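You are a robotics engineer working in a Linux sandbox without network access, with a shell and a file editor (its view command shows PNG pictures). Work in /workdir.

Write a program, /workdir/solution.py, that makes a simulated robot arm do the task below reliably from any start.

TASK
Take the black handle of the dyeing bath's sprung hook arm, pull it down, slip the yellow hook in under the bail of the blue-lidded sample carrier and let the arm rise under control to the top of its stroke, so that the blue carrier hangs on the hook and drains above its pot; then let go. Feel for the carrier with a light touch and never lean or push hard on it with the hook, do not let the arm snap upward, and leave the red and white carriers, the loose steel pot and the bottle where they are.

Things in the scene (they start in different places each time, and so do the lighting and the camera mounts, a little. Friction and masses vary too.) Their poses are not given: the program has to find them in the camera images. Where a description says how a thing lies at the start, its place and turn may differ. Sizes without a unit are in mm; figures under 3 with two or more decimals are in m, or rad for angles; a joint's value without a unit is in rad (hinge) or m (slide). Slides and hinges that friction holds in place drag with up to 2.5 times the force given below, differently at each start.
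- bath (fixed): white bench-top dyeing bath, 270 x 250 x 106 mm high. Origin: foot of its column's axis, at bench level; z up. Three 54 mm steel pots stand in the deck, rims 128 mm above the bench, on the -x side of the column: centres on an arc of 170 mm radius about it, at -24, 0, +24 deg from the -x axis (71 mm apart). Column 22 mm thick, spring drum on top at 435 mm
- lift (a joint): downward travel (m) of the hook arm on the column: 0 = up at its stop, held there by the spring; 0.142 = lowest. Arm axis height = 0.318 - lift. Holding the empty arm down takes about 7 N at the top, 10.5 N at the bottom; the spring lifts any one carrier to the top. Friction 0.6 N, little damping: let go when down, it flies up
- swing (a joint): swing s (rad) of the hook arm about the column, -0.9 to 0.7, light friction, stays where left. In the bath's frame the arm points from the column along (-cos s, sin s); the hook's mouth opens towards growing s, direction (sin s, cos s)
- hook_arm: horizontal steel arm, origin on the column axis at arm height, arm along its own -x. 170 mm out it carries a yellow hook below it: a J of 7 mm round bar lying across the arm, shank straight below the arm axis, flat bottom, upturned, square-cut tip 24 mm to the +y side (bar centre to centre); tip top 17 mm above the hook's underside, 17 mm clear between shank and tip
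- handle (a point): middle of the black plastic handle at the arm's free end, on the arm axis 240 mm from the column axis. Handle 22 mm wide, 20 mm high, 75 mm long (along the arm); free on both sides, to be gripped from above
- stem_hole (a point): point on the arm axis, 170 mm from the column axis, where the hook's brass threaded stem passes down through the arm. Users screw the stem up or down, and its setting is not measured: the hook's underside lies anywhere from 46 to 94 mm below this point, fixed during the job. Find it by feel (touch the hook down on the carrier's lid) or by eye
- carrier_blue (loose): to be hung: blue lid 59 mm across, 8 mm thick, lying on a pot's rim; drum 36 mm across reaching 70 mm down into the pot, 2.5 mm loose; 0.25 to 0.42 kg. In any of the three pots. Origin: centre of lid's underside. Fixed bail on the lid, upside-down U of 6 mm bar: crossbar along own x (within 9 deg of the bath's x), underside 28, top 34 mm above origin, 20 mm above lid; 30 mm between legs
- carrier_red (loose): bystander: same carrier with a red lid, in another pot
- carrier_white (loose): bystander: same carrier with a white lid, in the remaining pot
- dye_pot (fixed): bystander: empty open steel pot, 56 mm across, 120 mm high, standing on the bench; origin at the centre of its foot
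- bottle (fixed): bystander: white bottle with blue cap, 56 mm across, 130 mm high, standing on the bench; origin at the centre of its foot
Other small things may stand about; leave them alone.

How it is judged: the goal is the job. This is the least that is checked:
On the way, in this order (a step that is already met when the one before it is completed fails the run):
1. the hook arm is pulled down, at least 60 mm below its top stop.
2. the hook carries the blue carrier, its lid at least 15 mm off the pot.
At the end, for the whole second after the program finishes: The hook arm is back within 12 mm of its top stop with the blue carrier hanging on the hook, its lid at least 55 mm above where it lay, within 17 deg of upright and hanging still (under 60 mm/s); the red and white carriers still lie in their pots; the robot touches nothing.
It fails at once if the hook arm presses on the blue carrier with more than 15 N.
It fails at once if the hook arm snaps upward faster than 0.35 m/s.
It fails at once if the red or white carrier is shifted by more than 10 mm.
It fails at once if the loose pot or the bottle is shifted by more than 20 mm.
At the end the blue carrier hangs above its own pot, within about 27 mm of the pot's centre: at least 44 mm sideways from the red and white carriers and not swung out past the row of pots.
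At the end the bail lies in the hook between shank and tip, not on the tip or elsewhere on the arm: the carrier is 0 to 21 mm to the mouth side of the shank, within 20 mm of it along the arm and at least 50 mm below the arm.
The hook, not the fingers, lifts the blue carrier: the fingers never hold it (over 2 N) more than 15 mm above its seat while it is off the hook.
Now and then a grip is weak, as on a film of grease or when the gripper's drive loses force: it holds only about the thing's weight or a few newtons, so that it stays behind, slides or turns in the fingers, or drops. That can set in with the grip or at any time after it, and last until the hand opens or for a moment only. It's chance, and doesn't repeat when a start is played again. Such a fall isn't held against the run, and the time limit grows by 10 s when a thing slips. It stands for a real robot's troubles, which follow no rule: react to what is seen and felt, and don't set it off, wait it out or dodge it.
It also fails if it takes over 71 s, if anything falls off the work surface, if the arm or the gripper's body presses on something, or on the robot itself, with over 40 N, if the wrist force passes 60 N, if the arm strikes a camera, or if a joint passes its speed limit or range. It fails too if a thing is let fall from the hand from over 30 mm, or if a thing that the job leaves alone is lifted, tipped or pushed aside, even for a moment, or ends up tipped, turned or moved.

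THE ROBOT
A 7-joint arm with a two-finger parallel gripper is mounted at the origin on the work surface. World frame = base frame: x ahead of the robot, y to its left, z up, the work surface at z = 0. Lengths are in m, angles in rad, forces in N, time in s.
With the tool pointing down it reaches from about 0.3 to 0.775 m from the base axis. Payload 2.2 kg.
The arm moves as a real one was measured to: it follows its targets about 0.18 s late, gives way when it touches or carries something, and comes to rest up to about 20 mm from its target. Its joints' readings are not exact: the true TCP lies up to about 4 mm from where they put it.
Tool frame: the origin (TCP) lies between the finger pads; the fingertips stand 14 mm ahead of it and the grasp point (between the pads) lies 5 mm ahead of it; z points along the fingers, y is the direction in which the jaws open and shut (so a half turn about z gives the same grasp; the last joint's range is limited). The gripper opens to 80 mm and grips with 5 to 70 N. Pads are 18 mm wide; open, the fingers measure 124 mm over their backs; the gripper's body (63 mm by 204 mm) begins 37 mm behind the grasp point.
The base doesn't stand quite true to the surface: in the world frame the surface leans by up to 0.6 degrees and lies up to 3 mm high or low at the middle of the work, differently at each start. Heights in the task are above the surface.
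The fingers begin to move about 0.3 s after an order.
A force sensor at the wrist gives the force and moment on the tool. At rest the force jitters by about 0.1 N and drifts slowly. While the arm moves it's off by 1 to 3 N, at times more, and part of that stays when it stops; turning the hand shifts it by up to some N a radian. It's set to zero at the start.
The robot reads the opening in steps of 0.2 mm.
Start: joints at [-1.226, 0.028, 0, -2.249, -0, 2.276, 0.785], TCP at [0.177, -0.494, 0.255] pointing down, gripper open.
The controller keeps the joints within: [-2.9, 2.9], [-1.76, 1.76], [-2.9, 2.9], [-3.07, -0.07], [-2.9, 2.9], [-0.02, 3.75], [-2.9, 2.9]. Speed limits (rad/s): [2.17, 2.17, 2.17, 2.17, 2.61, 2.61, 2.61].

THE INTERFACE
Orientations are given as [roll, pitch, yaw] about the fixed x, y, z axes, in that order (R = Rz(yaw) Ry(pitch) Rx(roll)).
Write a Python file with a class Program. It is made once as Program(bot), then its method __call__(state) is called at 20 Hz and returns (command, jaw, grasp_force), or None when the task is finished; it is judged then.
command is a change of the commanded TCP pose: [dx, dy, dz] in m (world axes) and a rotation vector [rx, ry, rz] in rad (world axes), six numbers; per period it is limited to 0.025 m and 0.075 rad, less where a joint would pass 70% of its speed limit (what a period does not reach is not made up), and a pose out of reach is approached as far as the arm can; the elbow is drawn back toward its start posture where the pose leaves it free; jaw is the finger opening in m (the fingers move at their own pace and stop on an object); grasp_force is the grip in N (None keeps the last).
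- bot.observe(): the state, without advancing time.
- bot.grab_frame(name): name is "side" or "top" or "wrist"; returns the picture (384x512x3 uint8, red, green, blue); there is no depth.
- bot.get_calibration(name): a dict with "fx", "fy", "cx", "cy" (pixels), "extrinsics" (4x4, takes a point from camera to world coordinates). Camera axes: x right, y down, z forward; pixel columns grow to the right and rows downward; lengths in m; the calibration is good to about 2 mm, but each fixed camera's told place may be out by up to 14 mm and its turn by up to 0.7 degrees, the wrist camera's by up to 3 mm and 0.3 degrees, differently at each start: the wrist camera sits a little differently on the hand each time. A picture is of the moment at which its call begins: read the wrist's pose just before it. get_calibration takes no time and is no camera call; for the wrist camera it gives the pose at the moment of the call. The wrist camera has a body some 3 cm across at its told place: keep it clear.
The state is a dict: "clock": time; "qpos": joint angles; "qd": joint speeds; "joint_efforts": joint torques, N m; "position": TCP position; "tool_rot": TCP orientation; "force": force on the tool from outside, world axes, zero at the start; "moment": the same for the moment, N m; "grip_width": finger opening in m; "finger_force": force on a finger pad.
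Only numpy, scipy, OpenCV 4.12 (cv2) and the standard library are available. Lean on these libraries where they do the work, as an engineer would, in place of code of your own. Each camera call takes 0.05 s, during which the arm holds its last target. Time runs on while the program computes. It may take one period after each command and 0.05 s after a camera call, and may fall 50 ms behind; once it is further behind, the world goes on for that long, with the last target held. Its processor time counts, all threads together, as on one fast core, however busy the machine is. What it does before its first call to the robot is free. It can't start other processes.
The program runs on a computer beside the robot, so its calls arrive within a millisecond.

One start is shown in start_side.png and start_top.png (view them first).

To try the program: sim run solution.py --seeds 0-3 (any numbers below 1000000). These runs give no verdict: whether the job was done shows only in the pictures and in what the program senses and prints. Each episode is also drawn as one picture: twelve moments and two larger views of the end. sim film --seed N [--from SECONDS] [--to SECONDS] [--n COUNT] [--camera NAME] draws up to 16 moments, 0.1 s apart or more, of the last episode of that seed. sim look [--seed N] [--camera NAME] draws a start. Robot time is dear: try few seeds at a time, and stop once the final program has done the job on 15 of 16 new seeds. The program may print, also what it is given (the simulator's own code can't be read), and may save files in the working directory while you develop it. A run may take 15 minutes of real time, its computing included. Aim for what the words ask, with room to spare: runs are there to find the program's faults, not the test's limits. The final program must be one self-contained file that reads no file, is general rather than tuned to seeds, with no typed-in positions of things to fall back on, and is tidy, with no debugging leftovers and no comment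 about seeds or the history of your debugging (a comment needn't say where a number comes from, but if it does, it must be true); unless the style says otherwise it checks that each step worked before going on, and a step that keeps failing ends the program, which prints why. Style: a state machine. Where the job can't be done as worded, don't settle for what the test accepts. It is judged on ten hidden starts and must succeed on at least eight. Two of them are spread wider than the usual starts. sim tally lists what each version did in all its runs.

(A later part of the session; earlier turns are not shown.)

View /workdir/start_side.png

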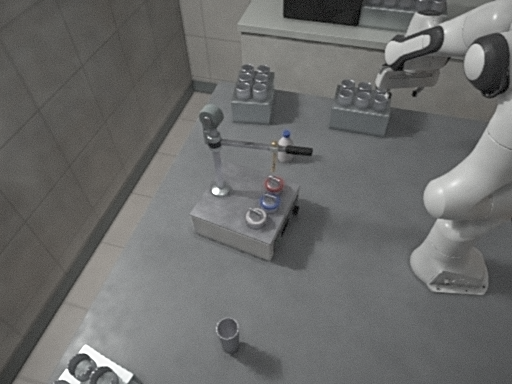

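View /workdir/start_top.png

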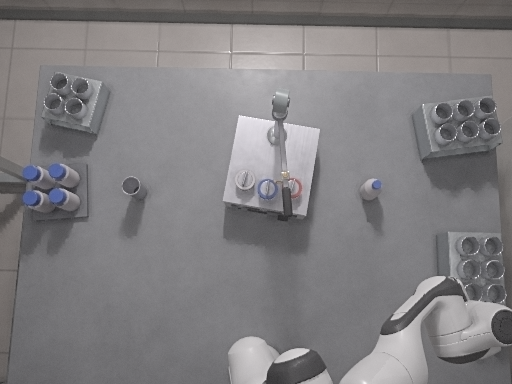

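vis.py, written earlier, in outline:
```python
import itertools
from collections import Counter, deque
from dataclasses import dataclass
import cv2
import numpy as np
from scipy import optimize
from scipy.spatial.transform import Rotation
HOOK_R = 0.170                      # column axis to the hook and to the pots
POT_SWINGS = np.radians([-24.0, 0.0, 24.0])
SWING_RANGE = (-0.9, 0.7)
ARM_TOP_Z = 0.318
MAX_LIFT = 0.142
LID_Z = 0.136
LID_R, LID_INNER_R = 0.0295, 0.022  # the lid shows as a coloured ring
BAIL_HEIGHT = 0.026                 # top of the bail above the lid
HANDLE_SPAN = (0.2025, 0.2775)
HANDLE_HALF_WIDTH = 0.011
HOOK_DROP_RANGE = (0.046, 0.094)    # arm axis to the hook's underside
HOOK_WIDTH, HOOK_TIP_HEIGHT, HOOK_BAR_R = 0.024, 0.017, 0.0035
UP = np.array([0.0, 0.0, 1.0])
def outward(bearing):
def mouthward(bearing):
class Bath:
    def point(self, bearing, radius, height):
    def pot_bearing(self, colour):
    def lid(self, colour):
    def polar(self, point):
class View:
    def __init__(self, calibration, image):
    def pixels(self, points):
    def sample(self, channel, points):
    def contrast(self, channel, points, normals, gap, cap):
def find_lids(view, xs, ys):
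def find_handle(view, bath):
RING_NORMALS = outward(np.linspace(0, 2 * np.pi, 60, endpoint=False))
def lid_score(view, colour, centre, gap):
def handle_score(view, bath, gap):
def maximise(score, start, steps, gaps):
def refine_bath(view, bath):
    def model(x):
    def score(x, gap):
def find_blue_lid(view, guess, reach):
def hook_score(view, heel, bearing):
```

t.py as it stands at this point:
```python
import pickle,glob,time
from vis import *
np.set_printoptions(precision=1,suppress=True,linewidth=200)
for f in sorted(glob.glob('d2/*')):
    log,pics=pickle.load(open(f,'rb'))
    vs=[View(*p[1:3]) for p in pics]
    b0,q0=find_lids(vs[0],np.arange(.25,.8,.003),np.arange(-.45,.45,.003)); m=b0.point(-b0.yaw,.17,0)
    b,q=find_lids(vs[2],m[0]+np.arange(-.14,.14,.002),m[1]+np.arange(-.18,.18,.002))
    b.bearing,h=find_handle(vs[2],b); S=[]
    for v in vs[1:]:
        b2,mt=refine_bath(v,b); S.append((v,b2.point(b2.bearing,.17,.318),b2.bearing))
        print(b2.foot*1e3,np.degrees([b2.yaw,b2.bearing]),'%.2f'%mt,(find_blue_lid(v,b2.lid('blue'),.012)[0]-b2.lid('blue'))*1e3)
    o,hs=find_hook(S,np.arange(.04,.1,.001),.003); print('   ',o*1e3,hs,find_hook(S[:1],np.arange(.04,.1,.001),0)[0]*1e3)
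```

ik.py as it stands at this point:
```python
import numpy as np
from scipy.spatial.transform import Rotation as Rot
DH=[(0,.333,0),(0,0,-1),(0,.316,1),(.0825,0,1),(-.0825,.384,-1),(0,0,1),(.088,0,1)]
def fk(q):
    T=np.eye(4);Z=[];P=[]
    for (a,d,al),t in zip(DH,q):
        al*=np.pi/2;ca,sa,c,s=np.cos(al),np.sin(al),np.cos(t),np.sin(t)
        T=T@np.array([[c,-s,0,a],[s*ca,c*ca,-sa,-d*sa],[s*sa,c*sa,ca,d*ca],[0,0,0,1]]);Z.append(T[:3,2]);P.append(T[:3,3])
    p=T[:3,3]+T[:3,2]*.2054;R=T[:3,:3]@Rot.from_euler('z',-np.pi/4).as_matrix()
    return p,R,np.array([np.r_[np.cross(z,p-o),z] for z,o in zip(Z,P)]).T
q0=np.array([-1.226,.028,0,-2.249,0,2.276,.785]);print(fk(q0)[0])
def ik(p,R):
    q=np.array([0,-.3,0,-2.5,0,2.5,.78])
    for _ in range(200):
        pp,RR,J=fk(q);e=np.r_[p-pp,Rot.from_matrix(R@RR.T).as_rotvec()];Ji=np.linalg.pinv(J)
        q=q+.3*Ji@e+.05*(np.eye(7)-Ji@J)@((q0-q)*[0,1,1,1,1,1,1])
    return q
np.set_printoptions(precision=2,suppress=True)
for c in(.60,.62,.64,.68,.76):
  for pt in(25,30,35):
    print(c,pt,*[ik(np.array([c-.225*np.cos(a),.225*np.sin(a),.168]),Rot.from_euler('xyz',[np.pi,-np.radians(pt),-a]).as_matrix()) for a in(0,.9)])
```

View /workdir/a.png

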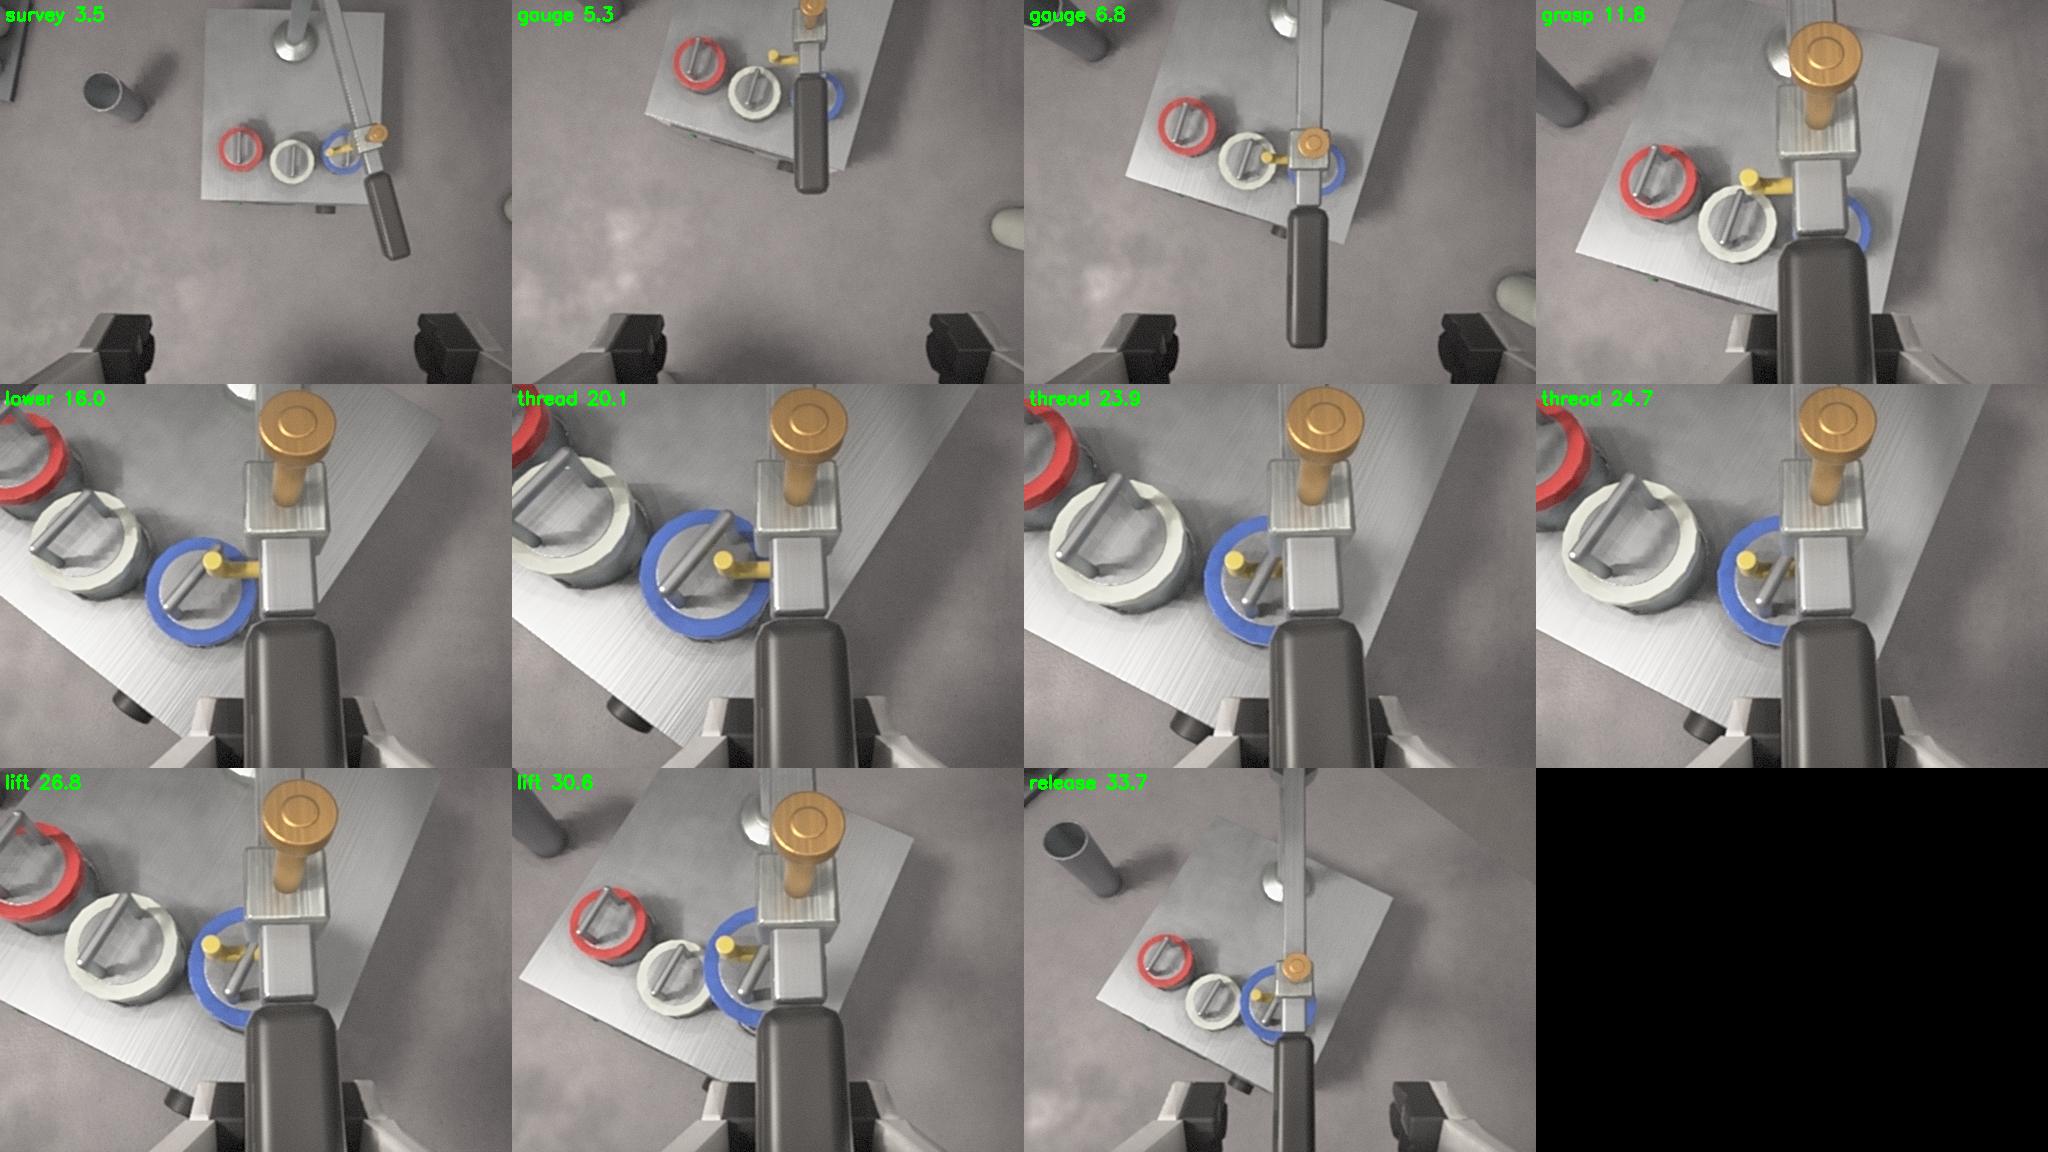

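```bash
cd /workdir; mkdir -p looks; for s in $(seq 100 159); do f=$(sim look --seed $s --camera top | awk '{print $2}'); mv $f looks/$s.png; done
cat > t.py <<'E'
import pickle,glob
from vis import *
c=pickle.load(open(sorted(glob.glob('d0/*'))[0],'rb'))['top'][0]
ims=[]
for f in sorted(glob.glob('looks/*')):
    im=cv2.imread(f); v=View(c,im[...,::-1].copy())
    b,q=find_lids(v,np.arange(.25,.8,.003),np.arange(-.45,.45,.003)); a,d=find_handle(v,b)
    print(f[6:9],b.foot[:2].round(3),'dist %.3f yaw %3.0f swing %.2f bear %.2f q %.2f d %.2f'%(np.hypot(*b.foot[:2]),np.degrees(b.yaw),a+b.yaw,a,q,d),b.lids)
    for p in [b.lid(k) for k in b.lids]+[b.point(a,.24,.318)]: cv2.circle(im,tuple(v.pixels(p).round().astype(int)),2,(0,255,0),-1)
    ims.append(cv2.putText(im[60:260,160:360].copy(),f[6:9],(2,15),0,.5,(0,255,0)))
cv2.imwrite('a.png',np.vstack([np.hstack(ims[i:i+10]) for i in range(0,60,10)]))
E
python3 t.py
python3 - <<'E'
import pickle,glob,numpy as np
np.set_printoptions(precision=2,suppress=True)
for f in glob.glob('/workdir/logs/*'):
    log,_=pickle.load(open(f,'rb'))
    for l in log[::80]: print(l['tag'],l['position'],l['qpos'])
E
```

View /workdir/a.png

```text
100 [0.653 0.067] dist 0.657 yaw -16 swing -0.04 bear 0.24 q 0.07 d 0.53 ('red', 'blue', 'white')
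101 [0.705 0.027] dist 0.705 yaw   2 swing -0.19 bear -0.22 q 0.13 d 0.79 ('white', 'red', 'blue')
102 [0.694 0.135] dist 0.707 yaw  -8 swing 0.05 bear 0.19 q 0.10 d 0.25 ('white', 'blue', 'red')
103 [ 0.691 -0.079] dist 0.695 yaw  14 swing 0.39 bear 0.15 q 0.13 d 0.86 ('blue', 'red', 'white')
104 [0.709 0.103] dist 0.716 yaw -14 swing -0.26 bear -0.02 q 0.09 d 0.84 ('white', 'blue', 'red')
105 [0.633 0.21 ] dist 0.667 yaw   0 swing -0.03 bear -0.03 q 0.11 d 0.52 ('red', 'white', 'blue')
106 [0.72  0.057] dist 0.722 yaw  -2 swing -0.14 bear -0.11 q 0.05 d 0.66 ('white', 'blue', 'red')
107 [0.659 0.003] dist 0.659 yaw   6 swing -0.23 bear -0.33 q 0.06 d 0.59 ('blue', 'red', 'white')
108 [0.732 0.   ] dist 0.732 yaw  -4 swing 0.20 bear 0.27 q 0.13 d 0.92 ('blue', 'red', 'white')
109 [0.639 0.099] dist 0.646 yaw  -4 swing -0.38 bear -0.31 q 0.08 d 0.83 ('blue', 'red', 'white')
110 [ 0.669 -0.078] dist 0.674 yaw   0 swing 0.19 bear 0.19 q 0.12 d 0.37 ('white', 'blue', 'red')
111 [ 0.629 -0.126] dist 0.642 yaw   6 swing 0.07 bear -0.03 q 0.12 d 0.49 ('white', 'red', 'blue')
112 [0.683 0.193] dist 0.710 yaw -16 swing 0.45 bear 0.73 q 0.12 d 0.86 ('white', 'blue', 'red')
113 [ 0.678 -0.147] dist 0.694 yaw   2 swing 0.26 bear 0.23 q 0.06 d 0.58 ('red', 'white', 'blue')
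114 [0.644 0.021] dist 0.644 yaw   6 swing 0.39 bear 0.29 q 0.13 d 0.70 ('red', 'blue', 'white')
115 [0.674 0.068] dist 0.678 yaw  12 swing 0.33 bear 0.12 q 0.07 d 0.45 ('white', 'red', 'blue')
116 [0.692 0.029] dist 0.693 yaw  16 swing 0.10 bear -0.18 q 0.11 d 0.55 ('white', 'red', 'blue')
117 [ 0.713 -0.168] dist 0.733 yaw  -6 swing -0.21 bear -0.11 q 0.07 d 0.64 ('blue', 'red', 'white')
118 [0.686 0.187] dist 0.711 yaw -12 swing 0.05 bear 0.26 q 0.07 d 0.71 ('red', 'white', 'blue')
119 [0.652 0.016] dist 0.652 yaw -14 swing -0.37 bear -0.13 q 0.10 d 0.69 ('blue', 'red', 'white')
120 [0.674 0.026] dist 0.674 yaw -20 swing -0.87 bear -0.52 q 0.14 d 0.55 ('blue', 'red', 'white')
121 [0.648 0.024] dist 0.648 yaw   2 swing -0.27 bear -0.30 q 0.12 d 0.48 ('white', 'red', 'blue')
122 [ 0.738 -0.069] dist 0.742 yaw -10 swing -0.40 bear -0.23 q 0.10 d 0.18 ('white', 'red', 'blue')
123 [ 0.622 -0.042] dist 0.624 yaw  -8 swing 0.27 bear 0.41 q 0.13 d 0.33 ('blue', 'white', 'red')
124 [0.667 0.114] dist 0.677 yaw   8 swing 0.19 bear 0.05 q 0.07 d 0.71 ('red', 'white', 'blue')
125 [0.698 0.136] dist 0.711 yaw -12 swing -0.51 bear -0.30 q 0.12 d 0.39 ('white', 'red', 'blue')
126 [0.689 0.145] dist 0.704 yaw  40 swing 0.62 bear -0.08 q 0.13 d 0.73 ('white', 'red', 'blue')
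127 [ 0.629 -0.133] dist 0.643 yaw  12 swing -0.10 bear -0.31 q 0.10 d 0.57 ('white', 'blue', 'red')
128 [0.708 0.042] dist 0.709 yaw  -4 swing -0.48 bear -0.41 q 0.06 d 0.41 ('blue', 'white', 'red')
129 [ 0.685 -0.073] dist 0.689 yaw  14 swing -0.16 bear -0.40 q 0.06 d 0.54 ('blue', 'white', 'red')
130 [ 0.647 -0.09 ] dist 0.653 yaw  -6 swing -0.18 bear -0.08 q 0.11 d 0.44 ('red', 'blue', 'white')
131 [0.686 0.112] dist 0.695 yaw -12 swing -0.43 bear -0.22 q 0.09 d 0.66 ('blue', 'red', 'white')
132 [ 0.706 -0.022] dist 0.706 yaw  14 swing 0.42 bear 0.18 q 0.11 d 0.61 ('white', 'blue', 'red')
133 [0.645 0.078] dist 0.650 yaw   0 swing -0.42 bear -0.42 q 0.10 d 0.38 ('red', 'blue', 'white')
134 [0.72  0.114] dist 0.729 yaw  10 swing -0.11 bear -0.28 q 0.11 d 0.59 ('blue', 'white', 'red')
135 [ 0.65  -0.007] dist 0.650 yaw  16 swing 0.08 bear -0.20 q 0.12 d 0.46 ('red', 'white', 'blue')
136 [ 0.705 -0.048] dist 0.706 yaw  -4 swing 0.13 bear 0.20 q 0.11 d 0.54 ('red', 'blue', 'white')
137 [ 0.647 -0.003] dist 0.647 yaw   6 swing -0.25 bear -0.35 q 0.13 d 0.79 ('white', 'red', 'blue')
138 [0.697 0.014] dist 0.697 yaw  14 swing 0.27 bear 0.03 q 0.12 d 0.25 ('red', 'blue', 'white')
139 [0.668 0.082] dist 0.673 yaw -16 swing -0.44 bear -0.16 q 0.11 d 0.45 ('red', 'white', 'blue')
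140 [0.704 0.154] dist 0.721 yaw -12 swing -0.39 bear -0.18 q 0.08 d 0.62 ('blue', 'red', 'white')
141 [0.67  0.139] dist 0.684 yaw -14 swing -0.40 bear -0.16 q 0.12 d 0.72 ('white', 'red', 'blue')
142 [ 0.709 -0.088] dist 0.714 yaw  14 swing -0.44 bear -0.68 q 0.10 d 0.23 ('blue', 'red', 'white')
143 [0.68 0.18] dist 0.703 yaw   6 swing -0.10 bear -0.20 q 0.11 d 0.56 ('red', 'white', 'blue')
144 [ 0.683 -0.089] dist 0.689 yaw -12 swing -0.40 bear -0.19 q 0.09 d 0.38 ('white', 'red', 'blue')
145 [ 0.634 -0.078] dist 0.639 yaw  -8 swing -0.32 bear -0.18 q 0.13 d 0.86 ('white', 'blue', 'red')
146 [0.725 0.054] dist 0.727 yaw  -6 swing 0.09 bear 0.19 q 0.07 d 0.45 ('red', 'white', 'blue')
147 [0.678 0.036] dist 0.679 yaw   2 swing 0.33 bear 0.30 q 0.08 d 0.34 ('red', 'white', 'blue')
148 [0.692 0.123] dist 0.703 yaw   6 swing 0.48 bear 0.38 q 0.13 d 0.32 ('red', 'white', 'blue')
149 [0.665 0.021] dist 0.665 yaw   6 swing 0.33 bear 0.23 q 0.10 d 0.49 ('blue', 'white', 'red')
150 [0.678 0.141] dist 0.693 yaw   0 swing 0.05 bear 0.05 q 0.11 d 0.78 ('white', 'red', 'blue')
151 [0.623 0.066] dist 0.627 yaw   6 swing -0.50 bear -0.60 q 0.11 d 0.22 ('white', 'blue', 'red')
152 [ 0.708 -0.084] dist 0.713 yaw   2 swing 0.29 bear 0.26 q 0.06 d 0.70 ('white', 'red', 'blue')
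153 [0.674 0.11 ] dist 0.683 yaw  12 swing -0.41 bear -0.62 q 0.12 d 0.57 ('white', 'red', 'blue')
154 [0.644 0.097] dist 0.651 yaw -12 swing 0.13 bear 0.34 q 0.07 d 0.51 ('red', 'white', 'blue')
155 [0.672 0.027] dist 0.672 yaw   4 swing -0.37 bear -0.44 q 0.10 d 0.68 ('red', 'blue', 'white')
156 [ 0.691 -0.167] dist 0.711 yaw -14 swing -0.10 bear 0.14 q 0.09 d 0.71 ('white', 'blue', 'red')
157 [0.682 0.066] dist 0.686 yaw  -8 swing 0.25 bear 0.39 q 0.13 d 0.71 ('blue', 'red', 'white')
158 [0.756 0.105] dist 0.763 yaw   0 swing 0.19 bear 0.19 q 0.08 d 0.60 ('blue', 'white', 'red')
159 [ 0.628 -0.003] dist 0.628 yaw  -8 swing 0.43 bear 0.57 q 0.13 d 0.47 ('white', 'blue', 'red')
locate [ 0.18 -0.49  0.25] [-1.23  0.03  0.   -2.25  0.    2.28  0.79]
gauge [0.39 0.03 0.51] [-0.08 -0.71  0.08 -2.35  0.19  1.95  0.41]
grasp [ 0.44 -0.01  0.34] [ 0.2  -0.53 -0.25 -2.74  0.46  2.7  -0.16]
lower [ 0.45 -0.02  0.31] [ 0.32 -0.45 -0.39 -2.74  0.56  2.77 -0.34]
touch [ 0.5  -0.06  0.22] [ 0.03 -0.02 -0.25 -2.48  1.05  2.5  -1.15]
thread [ 0.49 -0.06  0.18] [-0.19  0.06 -0.02 -2.48  1.17  2.54 -1.27]
thread [ 0.47 -0.04  0.18] [-0.14 -0.02  0.04 -2.6   1.38  2.7  -1.27]
lift [ 0.47 -0.04  0.28] [-0.08 -0.27 -0.05 -2.63  0.95  2.62 -0.82]
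release [ 0.47 -0.04  0.38] [-0.01 -0.44 -0.16 -2.54  0.62  2.42 -0.51]
locate [ 0.18 -0.49  0.25] [-1.23  0.03  0.   -2.25  0.    2.28  0.79]
gauge [0.46 0.03 0.48] [-0.25 -0.54  0.27 -2.31  0.12  2.11  0.89]
grasp [0.51 0.01 0.32] [-0.07 -0.24  0.1  -2.48 -0.06  2.58  1.01]
lower [ 0.51 -0.02  0.3 ] [ 0.   -0.21 -0.05 -2.52 -0.01  2.66  0.77]
touch [ 0.51 -0.03  0.22] [ 0.   -0.03 -0.06 -2.59  0.14  2.93  0.54]
thread [ 0.51 -0.01  0.19] [ 0.02  0.02 -0.05 -2.61 -0.1   3.01  0.9 ]
lift [0.51 0.01 0.22] [ 0.05 -0.04 -0.06 -2.59 -0.21  2.91  1.11]
release [0.51 0.   0.3 ] [ 0.02 -0.21 -0.01 -2.52 -0.12  2.66  1.02]
```

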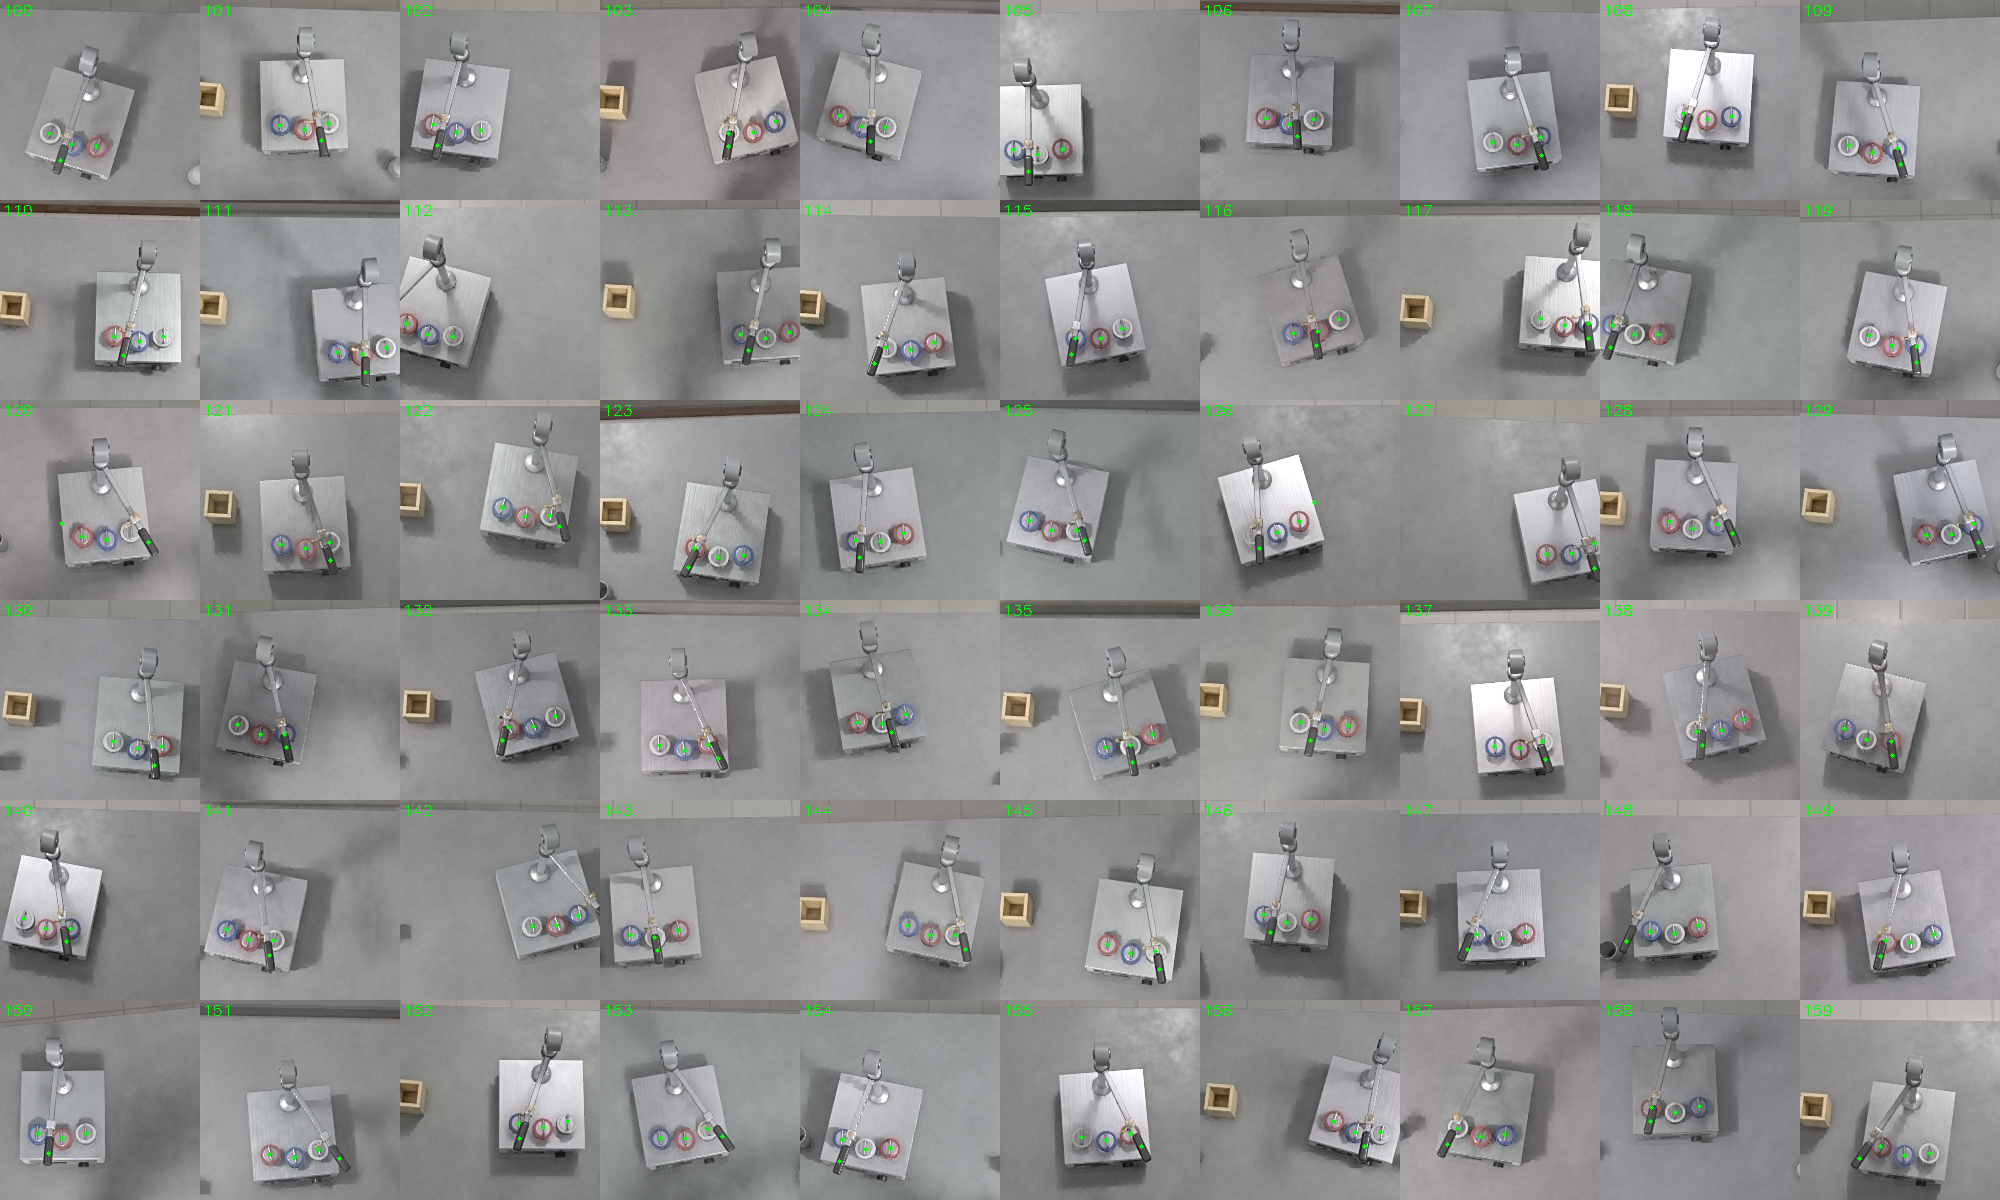

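```bash
cd /workdir; sed -i '/^def ik/,$d' ik.py; cat >> ik.py <<'E'
def ik(p,R,q3):
    q=np.array([np.arctan2(p[1],p[0]),-.3,q3,-2.5,0,2.5,.78])
    for _ in range(80):
        pp,RR,J=fk(q);e=np.r_[p-pp,Rot.from_matrix(R@RR.T).as_rotvec()];J[:,2]=0
        q=q+.3*np.linalg.pinv(J,1e-3)@e
    return q
np.set_printoptions(precision=2,suppress=True,linewidth=200)
for c in((.64,.15),(.70,.18),(.64,0),(.64,-.15)):
 for a in(-1,-.6,-.2,.2,.5,.8):
    print(c,a,*[ik(np.array([c[0]-.225*np.cos(a),c[1]+.225*np.sin(a),z]),Rot.from_euler('xyz',[np.pi,-np.radians(pt),-a]).as_matrix(),0)[3:] for pt,z in((35,.168),(35,.31),(30,.168),(25,.168))])
E
python3 ik.py
```

```text
[ 0.17738723 -0.49391869  0.25465026]
(0.64, 0.15) -1 [-2.39  1.09  2.51 -1.3 ] [-2.36  0.8   2.3  -0.95] [-2.39  0.96  2.56 -1.17] [-2.39  0.81  2.59 -1.03]
(0.64, 0.15) -0.6 [-2.62  1.66  2.87 -1.28] [-2.71  0.81  2.71 -0.45] [-2.64  1.41  2.91 -1.03] [-2.66  1.09  2.92 -0.72]
(0.64, 0.15) -0.2 [-2.93  0.14  3.56  0.74] [-2.89 -0.12  2.99  0.93] [-2.52 -2.26  3.24  2.92] [-2.8  -0.88  3.22  1.54]
(0.64, 0.15) 0.2 [-2.61 -1.55  2.81  2.84] [-2.67 -0.84  2.64  2.13] [-2.62 -1.32  2.86  2.62] [-2.64 -1.05  2.87  2.35]
(0.64, 0.15) 0.5 [-2.42 -1.14  2.54  2.86] [-2.4  -0.81  2.33  2.49] [-2.43 -1.    2.59  2.73] [-2.43 -0.84  2.62  2.58]
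(0.64, 0.15) 0.8 [-2.11 -0.86  2.28  2.92] [-2.05 -0.71  2.06  2.69] [-2.12 -0.76  2.34  2.83] [-2.13 -0.66  2.38  2.74]
(0.7, 0.18) -1 [-2.21  1.07  2.52 -1.19] [-2.19  0.8   2.33 -0.87] [-2.21  0.92  2.56 -1.06] [-2.21  0.76  2.58 -0.91]
(0.7, 0.18) -0.6 [-2.45  1.59  2.9  -1.16] [-2.53  0.81  2.76 -0.4 ] [-2.47  1.3   2.93 -0.87] [-2.49  0.96  2.92 -0.56]
(0.7, 0.18) -0.2 [-2.32 -2.43  3.19  3.17] [-2.69 -0.22  3.02  1.04] [-2.47 -1.59  3.21  2.26] [-2.63 -0.59  3.16  1.35]
(0.7, 0.18) 0.2 [-2.42 -1.43  2.8   2.72] [-2.46 -0.84  2.64  2.13] [-2.43 -1.19  2.83  2.5 ] [-2.44 -0.92  2.84  2.25]
(0.7, 0.18) 0.5 [-2.21 -1.06  2.52  2.76] [-2.18 -0.79  2.33  2.44] [-2.21 -0.92  2.56  2.63] [-2.21 -0.76  2.58  2.48]
(0.7, 0.18) 0.8 [-1.87 -0.81  2.23  2.82] [-1.8  -0.69  2.03  2.63] [-1.87 -0.71  2.28  2.74] [-1.88 -0.61  2.31  2.65]
(0.64, 0) -1 [-2.2   0.89  2.31 -1.37] [-2.14  0.72  2.09 -1.12] [-2.21  0.79  2.37 -1.28] [-2.22  0.68  2.42 -1.18]
(0.64, 0) -0.6 [-2.57  1.3   2.65 -1.3 ] [-2.57  0.84  2.45 -0.8 ] [-2.57  1.14  2.7  -1.13] [-2.58  0.95  2.73 -0.95]
(0.64, 0) -0.2 [-2.65  2.1   3.03 -1.46] [-2.87  0.6   2.87 -0.02] [-2.69  1.74  3.07 -1.07] [-2.77  1.22  3.08 -0.56]
(0.64, 0) 0.2 [-2.65 -2.1   3.03  3.03] [-2.87 -0.6   2.87  1.59] [-2.69 -1.74  3.07  2.64] [-2.77 -1.22  3.08  2.13]
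(0.64, 0) 0.5 [-2.63 -1.45  2.74  2.86] [-2.66 -0.84  2.55  2.24] [-2.64 -1.26  2.79  2.67] [-2.65 -1.02  2.81  2.44]
(0.64, 0) 0.8 [-2.41 -1.07  2.48  2.9 ] [-2.37 -0.79  2.26  2.56] [-2.41 -0.95  2.53  2.78] [-2.42 -0.81  2.57  2.64]
(0.64, -0.15) -1 [-1.86  0.72  2.11 -1.39] [-1.78  0.64  1.88 -1.22] [-1.88  0.64  2.17 -1.33] [-1.89  0.56  2.22 -1.26]
(0.64, -0.15) -0.6 [-2.33  1.03  2.46 -1.31] [-2.29  0.78  2.24 -1.  ] [-2.33  0.91  2.5  -1.19] [-2.34  0.77  2.54 -1.06]
(0.64, -0.15) -0.2 [-2.61  1.55  2.81 -1.27] [-2.67  0.84  2.64 -0.56] [-2.62  1.32  2.86 -1.04] [-2.64  1.05  2.87 -0.78]
(0.64, -0.15) 0.2 [-2.93 -0.14  3.56  0.83] [-2.89  0.12  2.99  0.64] [-2.52  2.26  3.24 -1.35] [-2.8   0.88  3.22  0.03]
(0.64, -0.15) 0.5 [-2.62 -1.87  2.97  2.91] [-2.78 -0.73  2.82  1.8 ] [-2.65 -1.56  3.01  2.58] [-2.7  -1.15  3.01  2.18]
(0.64, -0.15) 0.8 [-2.54 -1.33  2.68  2.84] [-2.55 -0.84  2.49  2.32] [-2.55 -1.16  2.73  2.67] [-2.55 -0.95  2.75  2.47]
```

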